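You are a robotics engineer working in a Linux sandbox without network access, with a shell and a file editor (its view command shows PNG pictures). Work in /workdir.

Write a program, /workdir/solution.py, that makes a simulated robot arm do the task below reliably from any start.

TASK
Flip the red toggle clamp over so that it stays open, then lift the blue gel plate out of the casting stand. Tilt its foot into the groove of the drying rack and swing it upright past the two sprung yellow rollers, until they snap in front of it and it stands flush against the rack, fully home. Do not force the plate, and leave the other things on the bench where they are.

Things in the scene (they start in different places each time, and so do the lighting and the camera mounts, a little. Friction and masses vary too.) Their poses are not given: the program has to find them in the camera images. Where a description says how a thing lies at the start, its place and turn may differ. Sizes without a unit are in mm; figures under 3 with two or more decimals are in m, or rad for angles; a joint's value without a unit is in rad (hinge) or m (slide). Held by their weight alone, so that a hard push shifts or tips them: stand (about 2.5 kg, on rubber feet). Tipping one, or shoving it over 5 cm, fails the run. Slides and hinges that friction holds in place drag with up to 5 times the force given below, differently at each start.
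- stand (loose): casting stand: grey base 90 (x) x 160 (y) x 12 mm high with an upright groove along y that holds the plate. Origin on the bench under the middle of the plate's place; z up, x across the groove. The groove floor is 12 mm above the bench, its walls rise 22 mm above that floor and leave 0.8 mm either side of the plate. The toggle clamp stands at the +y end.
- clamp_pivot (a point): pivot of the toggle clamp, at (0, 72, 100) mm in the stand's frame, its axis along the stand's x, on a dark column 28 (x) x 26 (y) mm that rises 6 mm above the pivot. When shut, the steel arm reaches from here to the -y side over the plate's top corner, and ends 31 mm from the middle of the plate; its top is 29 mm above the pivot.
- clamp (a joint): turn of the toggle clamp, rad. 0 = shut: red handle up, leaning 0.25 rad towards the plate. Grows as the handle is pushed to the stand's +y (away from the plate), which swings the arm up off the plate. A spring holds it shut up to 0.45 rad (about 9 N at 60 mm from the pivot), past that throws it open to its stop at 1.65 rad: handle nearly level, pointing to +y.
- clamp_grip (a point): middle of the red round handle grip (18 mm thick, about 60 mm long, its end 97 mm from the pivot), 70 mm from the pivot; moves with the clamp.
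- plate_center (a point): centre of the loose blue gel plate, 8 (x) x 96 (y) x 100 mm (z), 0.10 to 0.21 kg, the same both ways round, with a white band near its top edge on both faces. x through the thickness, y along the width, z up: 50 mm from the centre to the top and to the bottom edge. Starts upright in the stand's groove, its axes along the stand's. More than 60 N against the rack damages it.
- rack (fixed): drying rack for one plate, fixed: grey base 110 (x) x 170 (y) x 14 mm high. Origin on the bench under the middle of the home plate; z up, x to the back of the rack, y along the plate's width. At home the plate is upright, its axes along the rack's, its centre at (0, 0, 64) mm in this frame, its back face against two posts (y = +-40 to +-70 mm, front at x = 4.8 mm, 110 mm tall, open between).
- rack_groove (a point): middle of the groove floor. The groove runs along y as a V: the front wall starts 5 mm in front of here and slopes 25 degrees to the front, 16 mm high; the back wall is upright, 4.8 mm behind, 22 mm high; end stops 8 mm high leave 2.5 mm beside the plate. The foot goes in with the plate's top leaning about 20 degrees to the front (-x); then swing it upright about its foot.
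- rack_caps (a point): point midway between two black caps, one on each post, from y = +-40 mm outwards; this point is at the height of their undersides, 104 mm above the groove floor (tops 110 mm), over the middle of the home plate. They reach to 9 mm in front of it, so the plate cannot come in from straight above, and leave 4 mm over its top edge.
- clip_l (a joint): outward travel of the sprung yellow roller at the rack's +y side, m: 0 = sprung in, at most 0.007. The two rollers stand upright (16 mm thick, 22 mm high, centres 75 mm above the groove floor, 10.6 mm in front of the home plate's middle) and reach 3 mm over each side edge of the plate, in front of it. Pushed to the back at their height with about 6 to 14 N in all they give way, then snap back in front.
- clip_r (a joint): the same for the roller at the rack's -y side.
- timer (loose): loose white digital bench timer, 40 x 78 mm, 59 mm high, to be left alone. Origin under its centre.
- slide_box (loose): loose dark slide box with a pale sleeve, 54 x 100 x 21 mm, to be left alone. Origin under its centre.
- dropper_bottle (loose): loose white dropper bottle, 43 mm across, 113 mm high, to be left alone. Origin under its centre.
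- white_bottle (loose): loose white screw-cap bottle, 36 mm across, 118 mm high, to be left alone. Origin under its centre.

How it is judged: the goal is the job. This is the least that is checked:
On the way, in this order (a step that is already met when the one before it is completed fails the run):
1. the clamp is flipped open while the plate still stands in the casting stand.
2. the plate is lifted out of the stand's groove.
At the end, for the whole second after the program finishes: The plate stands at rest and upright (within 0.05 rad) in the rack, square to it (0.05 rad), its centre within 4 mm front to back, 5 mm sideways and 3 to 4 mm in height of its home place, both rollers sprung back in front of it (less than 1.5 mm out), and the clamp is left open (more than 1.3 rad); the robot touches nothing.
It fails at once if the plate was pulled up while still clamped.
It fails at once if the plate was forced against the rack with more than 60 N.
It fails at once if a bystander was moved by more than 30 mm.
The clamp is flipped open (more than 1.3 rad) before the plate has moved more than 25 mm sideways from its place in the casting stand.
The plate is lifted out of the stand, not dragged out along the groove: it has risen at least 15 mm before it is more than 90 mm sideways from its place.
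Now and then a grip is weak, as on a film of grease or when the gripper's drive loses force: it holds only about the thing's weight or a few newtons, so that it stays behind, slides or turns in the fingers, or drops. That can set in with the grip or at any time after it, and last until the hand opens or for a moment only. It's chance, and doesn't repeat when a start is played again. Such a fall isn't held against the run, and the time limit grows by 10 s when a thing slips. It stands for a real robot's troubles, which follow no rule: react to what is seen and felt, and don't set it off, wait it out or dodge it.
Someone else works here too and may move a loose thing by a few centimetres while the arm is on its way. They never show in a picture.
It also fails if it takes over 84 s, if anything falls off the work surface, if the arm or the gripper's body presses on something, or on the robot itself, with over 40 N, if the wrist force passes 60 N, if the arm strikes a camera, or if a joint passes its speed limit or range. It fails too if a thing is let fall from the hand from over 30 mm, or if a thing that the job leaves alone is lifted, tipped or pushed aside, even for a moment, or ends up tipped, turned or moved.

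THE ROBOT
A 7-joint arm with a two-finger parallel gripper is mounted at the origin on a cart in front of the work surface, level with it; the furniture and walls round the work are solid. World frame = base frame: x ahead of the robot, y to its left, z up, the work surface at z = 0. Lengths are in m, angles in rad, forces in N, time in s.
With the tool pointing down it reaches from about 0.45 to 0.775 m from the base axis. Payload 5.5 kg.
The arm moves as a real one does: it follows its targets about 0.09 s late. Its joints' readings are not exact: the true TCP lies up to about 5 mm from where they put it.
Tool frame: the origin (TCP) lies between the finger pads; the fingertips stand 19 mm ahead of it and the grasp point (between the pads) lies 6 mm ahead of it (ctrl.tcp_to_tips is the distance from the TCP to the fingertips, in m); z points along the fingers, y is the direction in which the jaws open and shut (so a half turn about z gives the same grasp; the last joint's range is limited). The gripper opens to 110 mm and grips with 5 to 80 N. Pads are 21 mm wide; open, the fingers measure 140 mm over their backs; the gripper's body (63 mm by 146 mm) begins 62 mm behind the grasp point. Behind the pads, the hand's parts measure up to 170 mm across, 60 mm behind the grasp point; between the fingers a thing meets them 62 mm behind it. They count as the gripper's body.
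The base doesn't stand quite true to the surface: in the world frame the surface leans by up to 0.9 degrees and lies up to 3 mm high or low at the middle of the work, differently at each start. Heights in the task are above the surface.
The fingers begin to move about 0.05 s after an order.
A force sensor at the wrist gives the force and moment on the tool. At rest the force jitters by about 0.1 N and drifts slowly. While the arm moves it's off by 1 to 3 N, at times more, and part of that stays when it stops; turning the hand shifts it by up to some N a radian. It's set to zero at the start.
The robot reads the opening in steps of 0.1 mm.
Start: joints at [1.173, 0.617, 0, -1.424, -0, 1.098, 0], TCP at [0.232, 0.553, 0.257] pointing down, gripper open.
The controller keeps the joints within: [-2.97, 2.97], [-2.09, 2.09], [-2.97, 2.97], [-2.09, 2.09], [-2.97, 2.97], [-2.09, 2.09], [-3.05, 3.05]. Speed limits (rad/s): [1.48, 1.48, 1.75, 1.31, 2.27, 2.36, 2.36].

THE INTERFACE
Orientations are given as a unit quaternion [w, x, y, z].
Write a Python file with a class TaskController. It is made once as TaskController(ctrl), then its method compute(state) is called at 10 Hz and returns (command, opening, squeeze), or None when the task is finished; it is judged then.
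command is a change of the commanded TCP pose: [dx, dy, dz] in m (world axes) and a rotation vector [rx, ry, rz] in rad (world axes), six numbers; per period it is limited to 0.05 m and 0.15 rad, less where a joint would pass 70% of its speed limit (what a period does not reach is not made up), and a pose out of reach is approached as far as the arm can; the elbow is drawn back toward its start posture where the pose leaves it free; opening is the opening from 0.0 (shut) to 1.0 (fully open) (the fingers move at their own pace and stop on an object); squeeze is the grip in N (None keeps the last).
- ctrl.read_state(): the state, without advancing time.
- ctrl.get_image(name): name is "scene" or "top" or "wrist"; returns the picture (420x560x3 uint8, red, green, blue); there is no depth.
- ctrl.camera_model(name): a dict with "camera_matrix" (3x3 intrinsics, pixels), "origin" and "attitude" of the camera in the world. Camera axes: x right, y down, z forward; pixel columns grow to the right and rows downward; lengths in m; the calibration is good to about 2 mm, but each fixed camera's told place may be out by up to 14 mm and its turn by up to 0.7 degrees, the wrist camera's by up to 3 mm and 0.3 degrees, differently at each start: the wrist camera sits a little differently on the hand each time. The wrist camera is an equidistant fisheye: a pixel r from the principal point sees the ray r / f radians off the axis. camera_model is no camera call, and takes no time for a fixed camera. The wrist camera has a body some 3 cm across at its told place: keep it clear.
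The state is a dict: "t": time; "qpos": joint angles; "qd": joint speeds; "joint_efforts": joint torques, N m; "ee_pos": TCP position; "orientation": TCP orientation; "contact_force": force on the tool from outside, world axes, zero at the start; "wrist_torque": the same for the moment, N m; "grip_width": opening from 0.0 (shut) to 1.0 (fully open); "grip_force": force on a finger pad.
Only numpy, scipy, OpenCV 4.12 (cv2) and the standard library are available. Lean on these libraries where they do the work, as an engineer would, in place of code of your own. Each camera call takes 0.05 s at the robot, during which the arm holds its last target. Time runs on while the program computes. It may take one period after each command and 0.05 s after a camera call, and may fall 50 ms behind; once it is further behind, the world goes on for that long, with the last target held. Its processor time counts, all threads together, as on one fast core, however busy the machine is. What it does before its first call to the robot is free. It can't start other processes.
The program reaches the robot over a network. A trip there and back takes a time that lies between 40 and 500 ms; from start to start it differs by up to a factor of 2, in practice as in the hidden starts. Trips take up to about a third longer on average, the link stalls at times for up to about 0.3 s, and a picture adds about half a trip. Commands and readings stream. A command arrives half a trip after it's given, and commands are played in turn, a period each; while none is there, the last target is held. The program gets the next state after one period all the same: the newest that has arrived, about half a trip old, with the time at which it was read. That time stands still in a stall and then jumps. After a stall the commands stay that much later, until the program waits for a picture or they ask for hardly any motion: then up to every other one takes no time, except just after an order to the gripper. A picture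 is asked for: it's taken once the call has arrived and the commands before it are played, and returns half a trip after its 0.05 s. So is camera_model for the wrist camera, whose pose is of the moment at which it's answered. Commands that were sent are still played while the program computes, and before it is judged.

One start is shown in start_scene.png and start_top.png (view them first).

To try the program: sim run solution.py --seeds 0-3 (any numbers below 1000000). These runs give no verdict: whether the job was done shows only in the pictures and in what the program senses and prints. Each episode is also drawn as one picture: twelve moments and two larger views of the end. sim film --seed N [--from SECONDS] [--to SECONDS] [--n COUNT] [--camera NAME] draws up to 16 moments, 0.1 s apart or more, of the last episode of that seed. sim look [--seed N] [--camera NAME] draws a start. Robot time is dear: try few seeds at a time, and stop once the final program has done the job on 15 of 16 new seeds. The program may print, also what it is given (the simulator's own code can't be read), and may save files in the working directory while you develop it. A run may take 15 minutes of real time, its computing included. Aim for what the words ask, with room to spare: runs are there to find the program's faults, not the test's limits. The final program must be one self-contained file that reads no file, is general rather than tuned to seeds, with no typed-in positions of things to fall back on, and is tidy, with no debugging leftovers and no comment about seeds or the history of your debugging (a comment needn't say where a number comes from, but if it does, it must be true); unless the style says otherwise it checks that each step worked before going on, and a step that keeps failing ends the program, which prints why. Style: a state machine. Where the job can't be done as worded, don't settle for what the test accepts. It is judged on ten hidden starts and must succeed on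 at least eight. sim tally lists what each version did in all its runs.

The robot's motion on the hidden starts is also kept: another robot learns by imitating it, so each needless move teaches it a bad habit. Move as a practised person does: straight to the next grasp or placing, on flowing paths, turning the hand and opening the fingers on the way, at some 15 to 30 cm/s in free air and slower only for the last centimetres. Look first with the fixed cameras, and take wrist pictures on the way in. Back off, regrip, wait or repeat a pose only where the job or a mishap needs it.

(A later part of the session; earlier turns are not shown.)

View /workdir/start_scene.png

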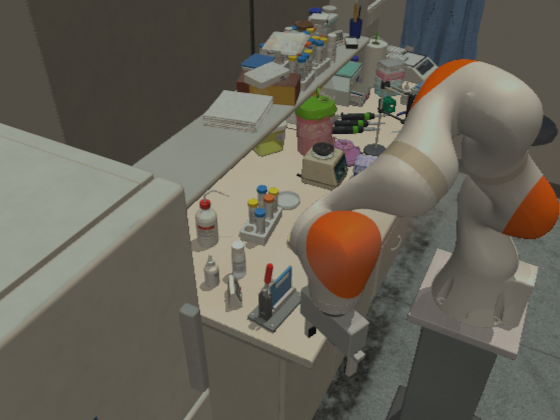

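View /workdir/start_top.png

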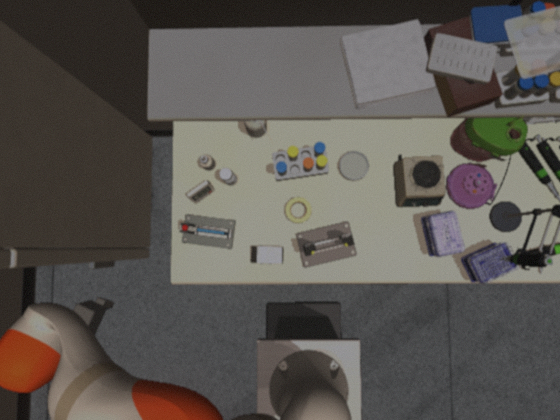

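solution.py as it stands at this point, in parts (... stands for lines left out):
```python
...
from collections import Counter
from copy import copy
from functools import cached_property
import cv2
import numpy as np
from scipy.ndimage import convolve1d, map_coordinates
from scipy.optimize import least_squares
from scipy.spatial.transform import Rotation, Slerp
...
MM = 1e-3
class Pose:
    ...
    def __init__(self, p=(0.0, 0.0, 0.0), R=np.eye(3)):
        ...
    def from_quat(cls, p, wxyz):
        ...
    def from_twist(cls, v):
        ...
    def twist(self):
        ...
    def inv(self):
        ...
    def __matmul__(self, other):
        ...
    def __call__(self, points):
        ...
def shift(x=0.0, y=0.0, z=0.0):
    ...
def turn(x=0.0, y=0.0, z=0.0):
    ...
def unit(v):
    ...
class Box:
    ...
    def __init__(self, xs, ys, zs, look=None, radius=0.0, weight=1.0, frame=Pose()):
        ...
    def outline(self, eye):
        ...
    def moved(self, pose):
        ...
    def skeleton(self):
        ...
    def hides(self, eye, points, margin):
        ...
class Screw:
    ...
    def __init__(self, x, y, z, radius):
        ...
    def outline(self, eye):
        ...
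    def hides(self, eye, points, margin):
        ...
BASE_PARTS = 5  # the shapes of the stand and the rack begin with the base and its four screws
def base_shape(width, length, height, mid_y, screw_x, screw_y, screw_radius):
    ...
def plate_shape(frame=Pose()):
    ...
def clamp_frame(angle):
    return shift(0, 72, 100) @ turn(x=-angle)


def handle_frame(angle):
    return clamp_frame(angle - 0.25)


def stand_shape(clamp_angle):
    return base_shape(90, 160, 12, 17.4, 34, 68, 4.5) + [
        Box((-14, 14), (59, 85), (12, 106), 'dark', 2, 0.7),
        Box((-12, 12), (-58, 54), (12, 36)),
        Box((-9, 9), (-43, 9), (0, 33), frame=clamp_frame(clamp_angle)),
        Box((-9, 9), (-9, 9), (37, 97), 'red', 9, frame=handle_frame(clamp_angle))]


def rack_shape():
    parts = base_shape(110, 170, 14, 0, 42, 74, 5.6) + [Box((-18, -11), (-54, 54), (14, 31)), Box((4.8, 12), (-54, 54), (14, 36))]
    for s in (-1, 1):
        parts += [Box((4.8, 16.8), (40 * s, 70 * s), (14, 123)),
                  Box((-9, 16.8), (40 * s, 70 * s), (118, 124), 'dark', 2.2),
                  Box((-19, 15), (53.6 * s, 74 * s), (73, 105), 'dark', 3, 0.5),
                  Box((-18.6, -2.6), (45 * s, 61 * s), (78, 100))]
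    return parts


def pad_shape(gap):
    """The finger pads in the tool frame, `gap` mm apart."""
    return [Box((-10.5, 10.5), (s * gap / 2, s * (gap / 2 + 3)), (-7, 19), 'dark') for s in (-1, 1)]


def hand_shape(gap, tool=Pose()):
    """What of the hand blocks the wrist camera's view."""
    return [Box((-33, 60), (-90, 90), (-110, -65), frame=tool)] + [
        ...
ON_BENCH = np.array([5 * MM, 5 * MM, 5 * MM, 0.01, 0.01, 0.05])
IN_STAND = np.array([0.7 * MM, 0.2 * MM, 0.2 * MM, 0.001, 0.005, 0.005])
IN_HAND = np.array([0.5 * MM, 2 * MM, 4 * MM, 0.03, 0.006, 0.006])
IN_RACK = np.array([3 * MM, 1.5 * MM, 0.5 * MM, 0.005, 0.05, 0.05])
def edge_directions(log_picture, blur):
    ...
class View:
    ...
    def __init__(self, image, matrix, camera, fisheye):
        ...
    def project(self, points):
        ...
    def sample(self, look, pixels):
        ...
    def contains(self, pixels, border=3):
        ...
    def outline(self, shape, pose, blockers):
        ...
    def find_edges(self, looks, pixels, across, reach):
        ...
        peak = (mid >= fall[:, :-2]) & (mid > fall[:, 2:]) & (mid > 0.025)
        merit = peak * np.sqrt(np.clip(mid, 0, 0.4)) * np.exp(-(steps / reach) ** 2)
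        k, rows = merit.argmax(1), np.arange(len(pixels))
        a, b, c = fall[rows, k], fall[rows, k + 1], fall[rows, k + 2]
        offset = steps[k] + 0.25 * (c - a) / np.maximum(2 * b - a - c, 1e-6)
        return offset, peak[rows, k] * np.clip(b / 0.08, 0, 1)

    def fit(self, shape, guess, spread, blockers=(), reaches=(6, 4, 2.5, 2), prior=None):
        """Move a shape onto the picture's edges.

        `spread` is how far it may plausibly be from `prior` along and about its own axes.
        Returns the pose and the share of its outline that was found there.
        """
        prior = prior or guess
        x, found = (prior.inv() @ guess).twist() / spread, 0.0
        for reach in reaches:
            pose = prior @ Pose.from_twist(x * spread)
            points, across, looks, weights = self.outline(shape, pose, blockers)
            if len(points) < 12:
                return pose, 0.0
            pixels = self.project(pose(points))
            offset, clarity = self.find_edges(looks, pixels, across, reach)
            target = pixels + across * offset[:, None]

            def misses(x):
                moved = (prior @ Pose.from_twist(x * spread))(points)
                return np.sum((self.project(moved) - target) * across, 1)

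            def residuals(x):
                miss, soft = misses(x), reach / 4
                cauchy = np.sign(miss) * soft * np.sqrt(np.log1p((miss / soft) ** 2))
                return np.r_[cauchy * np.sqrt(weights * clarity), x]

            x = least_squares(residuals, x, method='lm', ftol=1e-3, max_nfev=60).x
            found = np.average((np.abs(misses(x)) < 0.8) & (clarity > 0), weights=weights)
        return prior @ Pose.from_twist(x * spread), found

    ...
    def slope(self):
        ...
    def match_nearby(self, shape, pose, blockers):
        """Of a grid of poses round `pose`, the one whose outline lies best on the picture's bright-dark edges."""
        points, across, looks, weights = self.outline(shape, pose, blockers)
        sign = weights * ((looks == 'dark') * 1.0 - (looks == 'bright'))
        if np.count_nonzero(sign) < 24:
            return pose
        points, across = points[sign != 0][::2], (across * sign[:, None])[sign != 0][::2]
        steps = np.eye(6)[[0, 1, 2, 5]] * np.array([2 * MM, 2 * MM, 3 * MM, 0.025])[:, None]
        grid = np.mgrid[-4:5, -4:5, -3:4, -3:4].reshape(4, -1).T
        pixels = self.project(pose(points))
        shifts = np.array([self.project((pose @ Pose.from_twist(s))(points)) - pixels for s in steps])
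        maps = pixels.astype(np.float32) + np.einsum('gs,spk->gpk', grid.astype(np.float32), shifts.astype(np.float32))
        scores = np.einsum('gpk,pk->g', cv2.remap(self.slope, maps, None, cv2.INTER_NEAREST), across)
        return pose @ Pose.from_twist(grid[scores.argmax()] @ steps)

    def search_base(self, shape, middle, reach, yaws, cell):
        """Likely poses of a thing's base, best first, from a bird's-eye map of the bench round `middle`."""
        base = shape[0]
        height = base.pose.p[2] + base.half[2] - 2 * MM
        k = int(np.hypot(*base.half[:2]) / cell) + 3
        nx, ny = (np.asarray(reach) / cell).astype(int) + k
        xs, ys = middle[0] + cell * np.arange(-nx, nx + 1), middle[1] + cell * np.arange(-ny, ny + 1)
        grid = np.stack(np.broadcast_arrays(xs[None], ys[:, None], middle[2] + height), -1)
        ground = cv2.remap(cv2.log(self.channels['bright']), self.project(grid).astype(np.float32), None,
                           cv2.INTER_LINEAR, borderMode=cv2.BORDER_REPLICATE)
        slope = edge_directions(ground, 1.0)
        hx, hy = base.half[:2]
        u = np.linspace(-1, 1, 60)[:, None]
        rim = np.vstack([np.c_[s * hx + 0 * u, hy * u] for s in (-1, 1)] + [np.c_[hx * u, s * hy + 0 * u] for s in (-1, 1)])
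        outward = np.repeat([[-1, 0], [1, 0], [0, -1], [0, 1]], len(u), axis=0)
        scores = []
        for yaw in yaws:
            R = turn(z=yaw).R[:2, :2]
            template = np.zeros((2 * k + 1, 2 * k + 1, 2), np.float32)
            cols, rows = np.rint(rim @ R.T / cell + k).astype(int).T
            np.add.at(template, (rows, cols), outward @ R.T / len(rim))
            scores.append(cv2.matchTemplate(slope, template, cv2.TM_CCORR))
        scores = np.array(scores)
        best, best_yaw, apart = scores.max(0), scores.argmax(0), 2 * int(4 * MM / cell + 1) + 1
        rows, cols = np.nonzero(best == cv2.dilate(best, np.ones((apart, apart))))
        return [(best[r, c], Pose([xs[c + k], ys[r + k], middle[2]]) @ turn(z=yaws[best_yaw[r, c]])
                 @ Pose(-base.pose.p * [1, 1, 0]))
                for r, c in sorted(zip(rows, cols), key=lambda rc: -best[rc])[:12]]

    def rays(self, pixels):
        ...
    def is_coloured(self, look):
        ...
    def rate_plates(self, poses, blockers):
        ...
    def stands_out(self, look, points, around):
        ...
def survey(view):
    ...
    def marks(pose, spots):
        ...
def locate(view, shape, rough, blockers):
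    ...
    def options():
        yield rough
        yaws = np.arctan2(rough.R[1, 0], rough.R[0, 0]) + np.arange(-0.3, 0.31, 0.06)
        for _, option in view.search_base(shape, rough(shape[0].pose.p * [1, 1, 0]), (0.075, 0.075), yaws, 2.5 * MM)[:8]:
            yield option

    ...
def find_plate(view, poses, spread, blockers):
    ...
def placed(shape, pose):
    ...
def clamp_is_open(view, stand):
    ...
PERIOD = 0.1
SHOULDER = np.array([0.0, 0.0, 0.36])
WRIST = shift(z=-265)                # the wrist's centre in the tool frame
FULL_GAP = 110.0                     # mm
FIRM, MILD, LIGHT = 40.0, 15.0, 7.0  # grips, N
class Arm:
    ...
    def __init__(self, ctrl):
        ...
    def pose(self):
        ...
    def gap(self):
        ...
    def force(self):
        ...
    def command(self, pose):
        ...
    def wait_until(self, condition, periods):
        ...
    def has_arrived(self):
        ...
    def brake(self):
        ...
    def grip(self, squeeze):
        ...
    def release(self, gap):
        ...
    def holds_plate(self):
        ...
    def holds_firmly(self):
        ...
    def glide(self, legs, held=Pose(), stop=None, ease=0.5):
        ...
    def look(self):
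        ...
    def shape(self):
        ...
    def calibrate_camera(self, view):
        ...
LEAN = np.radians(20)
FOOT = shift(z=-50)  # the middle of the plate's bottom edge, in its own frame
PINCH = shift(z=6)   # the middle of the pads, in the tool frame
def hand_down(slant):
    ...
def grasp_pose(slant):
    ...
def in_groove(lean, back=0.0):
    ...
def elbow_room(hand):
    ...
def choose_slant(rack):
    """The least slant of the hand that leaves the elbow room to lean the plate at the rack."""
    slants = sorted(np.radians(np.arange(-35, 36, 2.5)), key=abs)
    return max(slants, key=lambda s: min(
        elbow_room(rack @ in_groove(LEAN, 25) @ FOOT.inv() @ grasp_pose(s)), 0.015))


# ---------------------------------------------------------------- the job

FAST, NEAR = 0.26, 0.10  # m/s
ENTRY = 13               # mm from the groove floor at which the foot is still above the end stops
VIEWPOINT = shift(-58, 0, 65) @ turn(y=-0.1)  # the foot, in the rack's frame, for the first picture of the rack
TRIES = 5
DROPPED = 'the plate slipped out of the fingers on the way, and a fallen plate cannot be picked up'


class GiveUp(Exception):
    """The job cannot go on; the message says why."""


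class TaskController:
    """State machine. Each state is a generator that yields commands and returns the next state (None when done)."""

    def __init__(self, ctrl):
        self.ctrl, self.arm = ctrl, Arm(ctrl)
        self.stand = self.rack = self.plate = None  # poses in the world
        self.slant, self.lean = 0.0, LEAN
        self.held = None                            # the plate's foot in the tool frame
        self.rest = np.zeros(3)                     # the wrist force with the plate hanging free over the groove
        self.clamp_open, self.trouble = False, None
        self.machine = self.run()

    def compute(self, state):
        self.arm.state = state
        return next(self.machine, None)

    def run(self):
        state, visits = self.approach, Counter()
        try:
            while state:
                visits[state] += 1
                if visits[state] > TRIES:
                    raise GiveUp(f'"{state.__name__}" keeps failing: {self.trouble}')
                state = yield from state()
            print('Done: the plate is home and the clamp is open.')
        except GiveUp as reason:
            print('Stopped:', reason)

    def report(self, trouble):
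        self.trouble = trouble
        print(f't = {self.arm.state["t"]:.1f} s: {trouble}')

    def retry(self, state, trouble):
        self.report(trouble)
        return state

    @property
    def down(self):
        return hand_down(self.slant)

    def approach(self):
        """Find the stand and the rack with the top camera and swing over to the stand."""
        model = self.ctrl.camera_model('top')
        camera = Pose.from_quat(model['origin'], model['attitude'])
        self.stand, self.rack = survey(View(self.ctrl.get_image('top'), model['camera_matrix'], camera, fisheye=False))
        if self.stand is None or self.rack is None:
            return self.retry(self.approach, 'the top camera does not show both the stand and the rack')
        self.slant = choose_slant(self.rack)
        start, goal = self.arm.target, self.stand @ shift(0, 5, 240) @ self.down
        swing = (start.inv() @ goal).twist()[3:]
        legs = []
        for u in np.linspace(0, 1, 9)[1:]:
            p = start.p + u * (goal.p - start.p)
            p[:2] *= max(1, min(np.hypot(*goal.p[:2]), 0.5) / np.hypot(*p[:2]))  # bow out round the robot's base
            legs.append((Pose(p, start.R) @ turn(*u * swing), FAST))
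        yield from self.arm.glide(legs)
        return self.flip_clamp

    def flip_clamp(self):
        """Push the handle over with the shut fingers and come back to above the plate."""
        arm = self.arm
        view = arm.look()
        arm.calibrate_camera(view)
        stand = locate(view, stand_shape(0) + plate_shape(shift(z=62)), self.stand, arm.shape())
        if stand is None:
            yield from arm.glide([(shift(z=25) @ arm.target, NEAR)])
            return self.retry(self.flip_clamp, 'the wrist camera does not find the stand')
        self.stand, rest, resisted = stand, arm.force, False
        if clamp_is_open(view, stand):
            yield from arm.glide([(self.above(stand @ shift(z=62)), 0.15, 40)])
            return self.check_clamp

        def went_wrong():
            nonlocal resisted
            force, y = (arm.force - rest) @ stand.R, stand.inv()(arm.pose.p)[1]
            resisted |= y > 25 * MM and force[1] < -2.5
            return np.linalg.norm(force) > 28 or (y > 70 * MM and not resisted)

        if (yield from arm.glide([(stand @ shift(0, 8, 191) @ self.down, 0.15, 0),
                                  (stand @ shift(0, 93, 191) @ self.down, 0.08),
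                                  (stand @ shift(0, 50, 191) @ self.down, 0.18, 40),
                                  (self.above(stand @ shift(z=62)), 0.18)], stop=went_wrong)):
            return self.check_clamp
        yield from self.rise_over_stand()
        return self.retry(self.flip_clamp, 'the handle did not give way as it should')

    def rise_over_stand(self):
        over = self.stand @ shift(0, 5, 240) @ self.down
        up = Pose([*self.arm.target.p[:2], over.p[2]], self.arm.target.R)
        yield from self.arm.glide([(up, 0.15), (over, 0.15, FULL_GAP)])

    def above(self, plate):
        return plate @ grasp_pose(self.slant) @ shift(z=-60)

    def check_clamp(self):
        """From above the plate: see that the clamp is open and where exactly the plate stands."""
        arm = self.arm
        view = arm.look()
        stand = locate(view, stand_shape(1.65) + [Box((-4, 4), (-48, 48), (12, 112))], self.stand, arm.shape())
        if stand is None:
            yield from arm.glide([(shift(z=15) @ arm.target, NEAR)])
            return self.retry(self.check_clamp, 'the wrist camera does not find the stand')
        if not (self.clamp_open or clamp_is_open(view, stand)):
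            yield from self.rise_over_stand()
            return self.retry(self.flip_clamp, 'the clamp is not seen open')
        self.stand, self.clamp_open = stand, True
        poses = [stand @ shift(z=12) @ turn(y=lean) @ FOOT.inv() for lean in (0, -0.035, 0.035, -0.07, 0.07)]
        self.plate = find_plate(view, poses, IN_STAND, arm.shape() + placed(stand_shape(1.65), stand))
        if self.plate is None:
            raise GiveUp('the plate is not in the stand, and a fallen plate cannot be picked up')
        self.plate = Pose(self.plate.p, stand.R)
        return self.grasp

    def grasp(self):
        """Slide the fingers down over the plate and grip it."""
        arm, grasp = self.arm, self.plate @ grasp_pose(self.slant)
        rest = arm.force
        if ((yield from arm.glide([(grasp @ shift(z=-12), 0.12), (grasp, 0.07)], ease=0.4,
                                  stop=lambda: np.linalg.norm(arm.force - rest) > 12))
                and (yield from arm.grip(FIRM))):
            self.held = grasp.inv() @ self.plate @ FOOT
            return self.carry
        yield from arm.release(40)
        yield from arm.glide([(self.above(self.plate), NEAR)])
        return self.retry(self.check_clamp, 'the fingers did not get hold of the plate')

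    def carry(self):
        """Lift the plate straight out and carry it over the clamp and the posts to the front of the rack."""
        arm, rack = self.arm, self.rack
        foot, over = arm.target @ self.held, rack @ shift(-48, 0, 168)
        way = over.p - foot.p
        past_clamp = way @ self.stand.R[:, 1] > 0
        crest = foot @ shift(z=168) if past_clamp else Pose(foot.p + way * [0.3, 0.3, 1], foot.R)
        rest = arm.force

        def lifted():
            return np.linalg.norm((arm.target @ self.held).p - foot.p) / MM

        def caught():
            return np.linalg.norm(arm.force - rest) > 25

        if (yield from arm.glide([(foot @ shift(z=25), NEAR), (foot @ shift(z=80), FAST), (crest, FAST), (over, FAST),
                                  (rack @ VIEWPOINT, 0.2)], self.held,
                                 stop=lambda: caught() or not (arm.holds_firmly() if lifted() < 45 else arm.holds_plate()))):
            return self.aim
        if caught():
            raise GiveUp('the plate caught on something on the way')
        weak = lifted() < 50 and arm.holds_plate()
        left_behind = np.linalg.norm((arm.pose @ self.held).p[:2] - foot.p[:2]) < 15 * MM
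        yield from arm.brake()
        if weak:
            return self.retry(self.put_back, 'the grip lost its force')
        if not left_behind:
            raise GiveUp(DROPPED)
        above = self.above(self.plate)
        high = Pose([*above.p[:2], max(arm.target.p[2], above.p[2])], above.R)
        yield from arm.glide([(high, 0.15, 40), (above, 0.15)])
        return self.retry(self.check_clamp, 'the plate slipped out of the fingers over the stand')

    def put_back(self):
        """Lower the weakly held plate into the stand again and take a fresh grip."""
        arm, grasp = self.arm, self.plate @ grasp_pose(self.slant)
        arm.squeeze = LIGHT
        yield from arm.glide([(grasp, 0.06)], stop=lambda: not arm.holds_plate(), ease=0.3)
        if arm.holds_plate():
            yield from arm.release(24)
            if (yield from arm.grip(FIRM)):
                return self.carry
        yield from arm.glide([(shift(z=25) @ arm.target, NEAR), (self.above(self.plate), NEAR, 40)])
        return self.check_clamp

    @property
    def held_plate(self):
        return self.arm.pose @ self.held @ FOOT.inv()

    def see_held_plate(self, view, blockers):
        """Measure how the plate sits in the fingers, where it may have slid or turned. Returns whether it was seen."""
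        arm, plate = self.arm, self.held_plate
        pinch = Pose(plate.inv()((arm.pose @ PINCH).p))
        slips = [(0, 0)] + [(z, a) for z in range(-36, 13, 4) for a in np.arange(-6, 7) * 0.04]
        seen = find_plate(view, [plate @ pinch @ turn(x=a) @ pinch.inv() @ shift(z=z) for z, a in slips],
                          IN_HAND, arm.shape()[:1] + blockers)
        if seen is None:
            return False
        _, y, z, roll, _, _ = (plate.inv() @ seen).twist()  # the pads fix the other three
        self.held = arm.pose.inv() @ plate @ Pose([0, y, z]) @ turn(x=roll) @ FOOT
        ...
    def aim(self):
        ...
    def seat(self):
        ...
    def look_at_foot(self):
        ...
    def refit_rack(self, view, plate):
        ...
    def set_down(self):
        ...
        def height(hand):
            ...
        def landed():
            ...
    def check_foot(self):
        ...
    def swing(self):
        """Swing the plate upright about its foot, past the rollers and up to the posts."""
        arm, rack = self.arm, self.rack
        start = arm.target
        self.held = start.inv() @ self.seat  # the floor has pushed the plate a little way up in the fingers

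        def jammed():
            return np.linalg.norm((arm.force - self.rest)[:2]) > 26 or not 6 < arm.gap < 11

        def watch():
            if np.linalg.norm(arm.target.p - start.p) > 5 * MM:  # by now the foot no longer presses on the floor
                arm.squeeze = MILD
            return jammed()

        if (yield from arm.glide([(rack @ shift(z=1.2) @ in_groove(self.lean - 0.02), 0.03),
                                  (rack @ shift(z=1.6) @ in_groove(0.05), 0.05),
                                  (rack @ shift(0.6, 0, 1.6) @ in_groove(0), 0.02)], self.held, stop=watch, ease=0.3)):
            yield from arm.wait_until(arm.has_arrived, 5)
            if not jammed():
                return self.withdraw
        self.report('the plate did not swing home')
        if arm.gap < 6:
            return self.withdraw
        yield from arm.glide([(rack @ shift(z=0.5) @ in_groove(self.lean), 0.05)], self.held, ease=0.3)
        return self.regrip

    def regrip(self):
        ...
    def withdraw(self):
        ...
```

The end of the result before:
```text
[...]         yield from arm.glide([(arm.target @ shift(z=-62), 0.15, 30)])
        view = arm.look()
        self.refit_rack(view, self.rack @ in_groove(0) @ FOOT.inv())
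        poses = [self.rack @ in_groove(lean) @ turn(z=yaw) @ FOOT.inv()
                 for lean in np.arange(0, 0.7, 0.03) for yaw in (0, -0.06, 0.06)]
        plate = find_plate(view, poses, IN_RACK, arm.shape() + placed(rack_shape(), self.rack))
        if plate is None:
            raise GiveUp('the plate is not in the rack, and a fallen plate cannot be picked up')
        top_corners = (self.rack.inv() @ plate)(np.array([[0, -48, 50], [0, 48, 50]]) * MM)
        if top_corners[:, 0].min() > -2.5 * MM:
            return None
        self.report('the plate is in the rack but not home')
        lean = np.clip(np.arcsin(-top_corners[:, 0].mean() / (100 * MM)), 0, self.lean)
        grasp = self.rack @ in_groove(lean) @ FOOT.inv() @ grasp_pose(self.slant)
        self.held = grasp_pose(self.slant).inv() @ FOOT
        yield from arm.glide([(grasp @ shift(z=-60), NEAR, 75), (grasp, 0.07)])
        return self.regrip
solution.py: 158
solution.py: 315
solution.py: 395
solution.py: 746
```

```bash
cd /workdir; python3 - <<'E'
s=open('solution.py').read()
def rep(a,b):
    global s
    assert a in s,a
    s=s.replace(a,b)
def between(a,b,new):
    global s
    i=s.index(a); j=s.index(b,i); s=s[:i]+new+s[j:]
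between("        def caught():","    @property\n    def held_plate",'''        def caught():
            return np.linalg.norm(arm.force - rest) > 25

        def in_trouble():
            return caught() or not (arm.holds_firmly() if lifted() < 45 else arm.holds_plate())

        if (yield from arm.glide([(foot @ shift(z=25), NEAR), (foot @ shift(z=80), FAST), (crest, FAST), (over, FAST),
                                  (rack @ VIEWPOINT, 0.2)], self.held, stop=in_trouble)):
            return self.aim
        if caught():
            raise GiveUp('the plate caught on something on the way')
        just_lifted = lifted() < 50
        over_stand = np.linalg.norm((arm.pose @ self.held).p[:2] - foot.p[:2]) < 15 * MM
        yield from arm.brake()
        if not over_stand:
            raise GiveUp(DROPPED)
        if just_lifted:
            return self.retry(self.put_back, 'the grip lost its force')
        return self.retry(self.back_to_stand, 'the plate slipped out of the fingers over the stand')

    def put_back(self):
        """Lower the weakly held plate into the stand again and take a fresh grip."""
        arm, grasp = self.arm, self.plate @ grasp_pose(self.slant)
        arm.squeeze = LIGHT
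        yield from arm.wait_until(arm.has_arrived, 12)
        yield from arm.wait_until(lambda: not arm.holds_plate(), 2)  # the fingers may just have left its top edge
        if (yield from arm.glide([(grasp, 0.06)], stop=lambda: not arm.holds_plate(), ease=0.3)):
            yield from arm.release(24)
            if (yield from arm.grip(FIRM)):
                return self.carry
        return self.back_to_stand

    def back_to_stand(self):
        """Open the hand and bring it above the plate's place again."""
        arm, above = self.arm, self.above(self.plate)
        yield from arm.release(40)
        if arm.target.p[2] > above.p[2]:
            yield from arm.glide([(Pose([*above.p[:2], arm.target.p[2]], above.R), 0.15), (above, 0.15)])
        else:
            yield from arm.glide([(above, NEAR)])
        return self.check_clamp

''')
rep("""        yield from arm.release(40)
        yield from arm.glide([(self.above(self.plate), NEAR)])
        return self.retry(self.check_clamp, 'the fingers""","""        return self.retry(self.back_to_stand, 'the fingers""")
between("    def fit(self","            points, across, looks, weights = self.outline(shape, pose, blockers)\n            if len",'''    def fit(self, shape, guess, spread, blockers=(), reaches=(6, 4, 2.5, 2)):
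        """Move a shape onto the picture's edges, looking for them within ever fewer pixels.

        `spread` is how far it may plausibly be from `guess` along and about its own axes.
        Returns the pose and the share of its outline that was found there.
        """
        x, found = np.zeros(6), 0.0
        for reach in reaches:
            pose = guess @ Pose.from_twist(x * spread)
''')
s=s.replace("prior @ Pose.from_twist","guess @ Pose.from_twist")
between("def stand_shape","def pad_shape",'''def stand_shape(clamp_angle):
    return base_shape(90, 160, 12, 17.4, 34, 68, 4.5) + [
        Box((-14, 14), (59, 85), (12, 106), 'dark', 2, 0.7),                          # column
        Box((-12, 12), (-58, 54), (12, 36)),                                          # groove
        Box((-9, 9), (-43, 9), (0, 33), frame=clamp_frame(clamp_angle)),              # clamp arm
        Box((-9, 9), (-9, 9), (37, 97), 'red', 9, frame=handle_frame(clamp_angle))]   # handle


def rack_shape():
    parts = base_shape(110, 170, 14, 0, 42, 74, 5.6) + [
        Box((-18, -11), (-54, 54), (14, 31)),                                         # front wall
        Box((4.8, 12), (-54, 54), (14, 36))]                                          # back wall
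    for s in (-1, 1):
        parts += [Box((4.8, 16.8), (40 * s, 70 * s), (14, 123)),                      # post
                  Box((-9, 16.8), (40 * s, 70 * s), (118, 124), 'dark', 2.2),         # cap
                  Box((-19, 15), (53.6 * s, 74 * s), (73, 105), 'dark', 3, 0.5),      # roller housing
                  Box((-18.6, -2.6), (45 * s, 61 * s), (78, 100))]                    # roller
    return parts


''')
rep("        rim = np.vstack([np.c_[s * hx + 0 * u, hy * u] for s in (-1, 1)] + [np.c_[hx * u, s * hy + 0 * u] for s in (-1, 1)])","        rim = np.vstack([np.c_[s * hx + 0 * u, hy * u] for s in (-1, 1)]\n                        + [np.c_[hx * u, s * hy + 0 * u] for s in (-1, 1)])")
rep("        for _, option in view.search_base(shape, rough(shape[0].pose.p * [1, 1, 0]), (0.075, 0.075), yaws, 2.5 * MM)[:8]:","        middle = rough(shape[0].pose.p * [1, 1, 0])\n        for _, option in view.search_base(shape, middle, (0.075, 0.075), yaws, 2.5 * MM)[:8]:")
rep("        rest = arm.force\n        if ((yield","        rest = arm.force\n        if ((yield")
rep("        arm, rack = self.arm, self.rack\n        start = arm.target\n","        arm, rack, start = self.arm, self.rack, self.arm.target\n")
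open('solution.py','w').write(s)
E
sed -n 322,665p solution.py; awk 'length>120{print FILENAME": "FNR}' solution.py
mk(){ cat dev/run.py > dev/$1.py; cat >> dev/$1.py; sed -i "s#data/r/#data/f/$1_#" dev/$1.py; }
mk fg <<'E'
    once=True
    def carry(s):
        g=super().carry()
        if s.once: s.once=False; s.z0=s.arm.pose.p[2]; s.loose=True
        return (yield from g)
    loose=False
    def compute(s,st):
        r=super().compute(st)
        if s.loose and r is not None:
            if st['ee_pos'][2]>s.z0+0.02 or r[1]>0.1: s.loose=False
            elif s.arm.target.p[2]>s.z0+0.005: r=(r[0],8.8/110,r[2])
        return r
E
for p in "fb 18" "fg 19"; do set -- $p; echo == $1; sim run dev/$1.py --seeds $2; done
```

```text
            template = np.zeros((2 * k + 1, 2 * k + 1, 2), np.float32)
            cols, rows = np.rint(rim @ R.T / cell + k).astype(int).T
            np.add.at(template, (rows, cols), outward @ R.T / len(rim))
            scores.append(cv2.matchTemplate(slope, template, cv2.TM_CCORR))
        scores = np.array(scores)
        best, best_yaw, apart = scores.max(0), scores.argmax(0), 2 * int(4 * MM / cell + 1) + 1
        rows, cols = np.nonzero(best == cv2.dilate(best, np.ones((apart, apart))))
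        return [(best[r, c], Pose([xs[c + k], ys[r + k], middle[2]]) @ turn(z=yaws[best_yaw[r, c]])
                 @ Pose(-base.pose.p * [1, 1, 0]))
                for r, c in sorted(zip(rows, cols), key=lambda rc: -best[rc])[:12]]

    def rays(self, pixels):
        xy = (pixels - self.centre) / self.focal
        r = np.linalg.norm(xy, axis=-1, keepdims=True) + 1e-12
        angle = r if self.fisheye else np.arctan(r)
        return np.concatenate([xy / r * np.sin(angle), np.cos(angle)], -1) @ self.camera.R.T

    def is_coloured(self, look):
        return self.channels[look] > 0.25 * self.channels['bright']

    def rate_plates(self, poses, blockers):
        """For each pose of the plate: blue minus other pixels inside its silhouette, and the number of pixels."""
        skeleton = plate_shape()[0].skeleton()
        outlines = np.clip(self.project(np.array([pose(skeleton) for pose in poses])), -2000, 2000)
        size = np.array(self.image.shape[1::-1])
        low = np.clip(outlines.min((0, 1)), 0, size - 2).astype(int)
        high = np.clip(outlines.max((0, 1)) + 2, low + 1, size).astype(int)
        votes = np.where(self.is_coloured('blue')[low[1]:high[1], low[0]:high[0]], 1, -1).astype(np.int8)
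        pixels = np.stack(np.meshgrid(np.arange(low[0], high[0], 3), np.arange(low[1], high[1], 3)), -1)
        far = self.camera.p + 2 * self.rays(pixels + 1).reshape(-1, 3)
        hidden = np.zeros(len(far), bool)
        for part in blockers:
            hidden |= part.hides(self.camera.p, far, 0.0)
        hidden = hidden.reshape(pixels.shape[:2]).repeat(3, 0).repeat(3, 1)[:votes.shape[0], :votes.shape[1]]
        votes[hidden & (votes < 0)] = 0
        ratings = []
        for outline in outlines - low:
            x, y, w, h = cv2.boundingRect(np.maximum(outline, 0).astype(np.float32))
            patch = votes[y:y + h, x:x + w]
            inside = np.zeros((h, w), np.uint8)
            cv2.fillConvexPoly(inside, cv2.convexHull(np.rint(8 * (outline - (x, y))).astype(np.int32)), 1, shift=3)
            counted = patch[inside[:patch.shape[0], :patch.shape[1]] > 0]
            ratings.append((counted.sum(), np.count_nonzero(counted)))
        return np.array(ratings).T

    def stands_out(self, look, points, around):
        """How much more of a look there is near each point than is usual at the points `around`."""
        near = np.mgrid[-1:2, -1:2].reshape(2, -1).T
        usual, light = (np.median(self.sample(c, self.project(around))) for c in (look, 'bright'))
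        return (self.sample(look, self.project(points)[:, None] + near).max(1) - usual) / light


def survey(view):
    """Rough poses of the stand and the rack from the top camera, searched over the arm's reach."""
    def marks(pose, spots):
        base = pose(np.array([[x, y, 13] for x in (-35, 35) for y in (-40, 0, 40)]) * MM)
        return np.mean([np.clip(view.stands_out(look, pose(np.array(p) * MM), base) / 0.4, 0, 1).mean()
                        for look, p in spots])

    poses = []
    for shape, spots in (
            (stand_shape(0), [('red', [[0, 55, 168]]), ('blue', [[0, y, 110] for y in (-35, -20, -5)])]),
            (rack_shape(), [('dark', [[0, -57, 120], [0, 57, 120]]), ('yellow', [[-12, -50, 98], [-12, 50, 98]])])):
        options = view.search_base(shape, (0.55, 0.0, 0.0), (0.22, 0.55), np.arange(-0.7, 0.71, 0.05), 3 * MM)
        rated = [(score * marks(pose, spots), pose) for score, pose in options]
        rating, pose = max(rated, key=lambda r: r[0])
        poses.append(pose if rating > 0.25 else None)
    return poses


def locate(view, shape, rough, blockers):
    """Exact pose of the stand or the rack in a wrist picture, searched round a rough one; None if not found."""
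    def options():
        yield rough
        yaws = np.arctan2(rough.R[1, 0], rough.R[0, 0]) + np.arange(-0.3, 0.31, 0.06)
        middle = rough(shape[0].pose.p * [1, 1, 0])
        for _, option in view.search_base(shape, middle, (0.075, 0.075), yaws, 2.5 * MM)[:8]:
            yield option

    for start in options():
        pose, found = view.fit(shape, view.match_nearby(shape, start, blockers), ON_BENCH, blockers)
        if found > 0.55:
            pose, found = view.fit(shape, pose, ON_BENCH, blockers, reaches=(3, 2))
            if found > 0.68:
                return pose
    return None


def find_plate(view, poses, spread, blockers):
    """The plate's exact pose; None if none of `poses` is near it. The first one is what is expected."""
    starts = sorted({0, view.rate_plates(poses, blockers)[0].argmax()})
    fits = [view.fit(plate_shape(), poses[i], spread, blockers) for i in starts]
    rating, area = view.rate_plates([pose for pose, _ in fits], blockers)
    best = -1 if rating[-1] * fits[-1][1] > 1.02 * rating[0] * fits[0][1] else 0
    pose, found = fits[best]
    return pose if found > 0.5 and rating[best] > max(150, 0.35 * area[best]) else None


def placed(shape, pose):
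    """The solid parts of a shape, moved to `pose`, as blockers."""
    return [part.moved(pose) for part in shape[BASE_PARTS:]]


def clamp_is_open(view, stand):
    """From the clamp's side: the red handle lies level. From the other side: the plate's top corner is bare."""
    if stand.inv()(view.camera.p)[1] > 0:
        look, points = 'red', (stand @ handle_frame(1.65))(np.outer(np.arange(42, 62, 3), [0, 0, MM]))
    else:
        look, points = 'blue', stand(np.array([[0, y, 112] for y in range(38, 45)]) * MM)
    pixels = view.project(points)
    cols, rows = np.rint(pixels[view.contains(pixels)]).astype(int).T
    return view.is_coloured(look)[rows, cols].sum() > 0.35 * len(rows)


# ---------------------------------------------------------------- the arm

PERIOD = 0.1
SHOULDER = np.array([0.0, 0.0, 0.36])
WRIST = shift(z=-265)                # the wrist's centre in the tool frame
FULL_GAP = 110.0                     # mm
FIRM, MILD, LIGHT = 40.0, 15.0, 7.0  # grips, N


class Arm:
    """Keeps the commanded pose and turns paths into commands. Its generators yield one command per period."""

    def __init__(self, ctrl):
        self.ctrl, self.state = ctrl, ctrl.read_state()
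        self.target, self.last_step = self.pose, np.zeros(3)
        self.gap_order, self.squeeze = FULL_GAP, FIRM
        model = ctrl.camera_model('wrist')
        self.matrix = model['camera_matrix']
        self.mount = self.pose.inv() @ Pose.from_quat(model['origin'], model['attitude'])

    @property
    def pose(self):
        return Pose.from_quat(self.state['ee_pos'], self.state['orientation'])

    @property
    def gap(self):
        return self.state['grip_width'] * FULL_GAP

    @property
    def force(self):
        return np.asarray(self.state['contact_force'])

    def command(self, pose):
        change = np.r_[pose.p - self.target.p, Rotation.from_matrix(pose.R @ self.target.R.T).as_rotvec()]
        self.target, self.last_step = pose, change[:3]
        return change, self.gap_order / FULL_GAP, self.squeeze

    def wait_until(self, condition, periods):
        """Hold still until the condition is met, at most for `periods`. Returns whether it was."""
        for _ in range(periods):
            if condition():
                return True
            yield self.command(self.target)
        return condition()

    def has_arrived(self):
        return np.linalg.norm(self.pose.p - self.target.p) < 0.6 * MM

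    def brake(self):
        """Let an interrupted free-air move run out."""
        step = self.last_step
        for share in (0.6, 0.3, 0.1):
            yield self.command(Pose(self.target.p + share * step, self.target.R))

    def grip(self, squeeze):
        """Shut the fingers, afresh if they lack force. Returns whether they hold the plate firmly."""
        for _ in range(3):
            self.gap_order, self.squeeze = 0.0, squeeze
            yield from self.wait_until(lambda: self.gap < 10, 15)
            if (yield from self.wait_until(self.holds_firmly, 3)) or not self.holds_plate():
                break
            yield from self.release(24)
        return self.holds_firmly()

    def release(self, gap):
        self.gap_order = gap
        yield from self.wait_until(lambda: self.gap > min(gap - 3, 20), 15)

    def holds_plate(self):
        return 6 < self.gap < 10

    def holds_firmly(self):
        return self.holds_plate() and self.state['grip_force'] > 0.5 * self.squeeze

    def glide(self, legs, held=Pose(), stop=None, ease=0.5):
        """Move the frame `held` (fixed to the hand) through legs of (pose, speed[, gap]) with rounded corners.

        Returns False as soon as `stop()` is true, True at the end of the path.
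        """
        poses, times, to_hand = [self.target @ held] + [leg[0] for leg in legs], [0.0], held.inv()
        for before, (pose, speed, *_) in zip(poses, legs):
            way = max(share * np.linalg.norm((pose @ at).p - (before @ at).p)
                      for at, share in ((Pose(), 1), (to_hand, 1), (to_hand @ WRIST, min(1, speed / 0.25) * 0.9)))
            angle = np.linalg.norm((before.inv() @ pose).twist()[3:])
            times.append(times[-1] + max(way / speed, angle / min(5 * speed, 1.25), 0.01))
        fine = 5
        steps = int(np.ceil((times[-1] + ease) / PERIOD - 0.3))
        clock = np.clip(np.linspace(-ease / 2, times[-1] + ease / 2, steps * fine + 1), 0, times[-1])
        quats = Slerp(times, Rotation.from_matrix([p.R for p in poses]))(clock).as_quat(scalar_first=True)
        quats[1:] *= np.cumprod(np.sign(np.sum(quats[1:] * quats[:-1], 1)))[:, None]
        path = np.c_[np.transpose([np.interp(clock, times, [p.p[k] for p in poses]) for k in range(3)]), quats]
        window = np.hanning(2 * int(ease / PERIOD * fine / 2) + 1)
        path = convolve1d(path, window / window.sum(), axis=0, mode='nearest')
        for t, row in zip(clock[fine::fine], path[fine::fine]):
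            if stop and stop():
                return False
            for start, leg in zip(times, legs):
                if len(leg) > 2 and start <= t:
                    self.gap_order = leg[2]
            yield self.command(Pose.from_quat(row[:3], row[3:]) @ to_hand)
        return True

    def look(self):
        """Wrist picture, in free air. The queued commands have played out by then, so the target is read back."""
        image = self.ctrl.get_image('wrist')
        self.state = self.ctrl.read_state()
        self.target = self.pose
        return View(image, self.matrix, self.pose @ self.mount, fisheye=True)

    def shape(self):
        return hand_shape(self.gap, self.pose)

    def calibrate_camera(self, view):
        """Correct the camera's place on the hand by where it sees the finger pads."""
        seen, found = view.fit(pad_shape(self.gap), self.pose, np.array([3 * MM] * 3 + [1e-4] * 3),
                               reaches=(10, 6, 3, 2))
        if found > 0.6:
            self.mount = seen.inv() @ self.pose @ self.mount
            view.camera = self.pose @ self.mount


# ---------------------------------------------------------------- how the plate is held

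LEAN = np.radians(20)
FOOT = shift(z=-50)  # the middle of the plate's bottom edge, in its own frame
PINCH = shift(z=6)   # the middle of the pads, in the tool frame


def hand_down(slant):
    """Hand pointing down, jaws across a thing's x, with the camera on the side to which the hand will slant."""
    side = -1 if slant < 0 else 1
    return Pose(R=[[0, -side, 0], [-side, 0, 0], [0, 0, -1]])


def grasp_pose(slant):
    """The hand on the plate, slanted along the plate's width, as deep as the rack's caps let its body come."""
    depth = min(27, 60 * np.cos(slant) - 33 * abs(np.sin(slant)) - 20)
    return shift(z=50 - depth) @ turn(x=-slant) @ hand_down(slant) @ PINCH.inv()


def in_groove(lean, back=0.0):
    """The plate's foot in the rack's frame: leaning to the front, drawn `back` mm out along the plate."""
    return shift(z=14 + 4 * np.sin(lean)) @ turn(y=-lean) @ shift(z=back)


def elbow_room(hand):
    """How much nearer the wrist could come to the shoulder before the elbow meets its limit."""
    return np.linalg.norm((hand @ WRIST).p - SHOULDER) - 0.412


def choose_slant(rack):
    """The least slant of the hand that leaves the elbow room to lean the plate at the rack."""
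    slants = sorted(np.radians(np.arange(-35, 36, 2.5)), key=abs)
    return max(slants, key=lambda s: min(
        elbow_room(rack @ in_groove(LEAN, 25) @ FOOT.inv() @ grasp_pose(s)), 0.015))


# ---------------------------------------------------------------- the job

FAST, NEAR = 0.26, 0.10  # m/s
ENTRY = 13               # mm from the groove floor at which the foot is still above the end stops
VIEWPOINT = shift(-58, 0, 65) @ turn(y=-0.1)  # the foot, in the rack's frame, for the first picture of the rack
TRIES = 5
DROPPED = 'the plate slipped out of the fingers on the way, and a fallen plate cannot be picked up'


class GiveUp(Exception):
    """The job cannot go on; the message says why."""


class TaskController:
    """State machine. Each state is a generator that yields commands and returns the next state (None when done)."""

    def __init__(self, ctrl):
        self.ctrl, self.arm = ctrl, Arm(ctrl)
        self.stand = self.rack = self.plate = None  # poses in the world
        self.slant, self.lean = 0.0, LEAN
        self.held = None                            # the plate's foot in the tool frame
        self.rest = np.zeros(3)                     # the wrist force with the plate hanging free over the groove
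        self.clamp_open, self.trouble = False, None
        self.machine = self.run()

    def compute(self, state):
        self.arm.state = state
        return next(self.machine, None)

    def run(self):
        state, visits = self.approach, Counter()
        try:
            while state:
                visits[state] += 1
                if visits[state] > TRIES:
                    raise GiveUp(f'"{state.__name__}" keeps failing: {self.trouble}')
                state = yield from state()
            print('Done: the plate is home and the clamp is open.')
        except GiveUp as reason:
            print('Stopped:', reason)

    def report(self, trouble):
        self.trouble = trouble
        print(f't = {self.arm.state["t"]:.1f} s: {trouble}')

    def retry(self, state, trouble):
        self.report(trouble)
        return state

    @property
    def down(self):
        return hand_down(self.slant)

    def approach(self):
        """Find the stand and the rack with the top camera and swing over to the stand."""
        model = self.ctrl.camera_model('top')
        camera = Pose.from_quat(model['origin'], model['attitude'])
        self.stand, self.rack = survey(View(self.ctrl.get_image('top'), model['camera_matrix'], camera, fisheye=False))
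        if self.stand is None or self.rack is None:
            return self.retry(self.approach, 'the top camera does not show both the stand and the rack')
        self.slant = choose_slant(self.rack)
        start, goal = self.arm.target, self.stand @ shift(0, 5, 240) @ self.down
        swing = (start.inv() @ goal).twist()[3:]
        legs = []
        for u in np.linspace(0, 1, 9)[1:]:
            p = start.p + u * (goal.p - start.p)
            p[:2] *= max(1, min(np.hypot(*goal.p[:2]), 0.5) / np.hypot(*p[:2]))  # bow out round the robot's base
            legs.append((Pose(p, start.R) @ turn(*u * swing), FAST))
        yield from self.arm.glide(legs)
        return self.flip_clamp

    def flip_clamp(self):
        """Push the handle over with the shut fingers and come back to above the plate."""
== fb
seed 18: ran (27.05 s, 0.82 s of it while the program computed)
  peaks (forces smoothed over 0.04 s; joint_speed as a share of its limit): {'wrist_N': 20.67, 'joint_speed': 0.44}
  printed:
    t = 9.3 s: the grip lost its force
    t = 17.2 s: the foot touched early
    t = 17.7 s: the foot is not on the groove floor
    Done: the plate is home and the clamp is open.
seed 18 drawn, picture: /workdir/pics/film_46_18.png
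1 run
== fg
seed 19: ran (24.97 s, 0.61 s of it while the program computed)
  peaks (forces smoothed over 0.04 s; joint_speed as a share of its limit): {'wrist_N': 10.58, 'joint_speed': 0.42}
  printed:
    t = 9.7 s: the grip lost its force
    t = 19.1 s: the foot touched early
    Done: the plate is home and the clamp is open.
seed 19 drawn, picture: /workdir/pics/film_47_19.png
1 run
```

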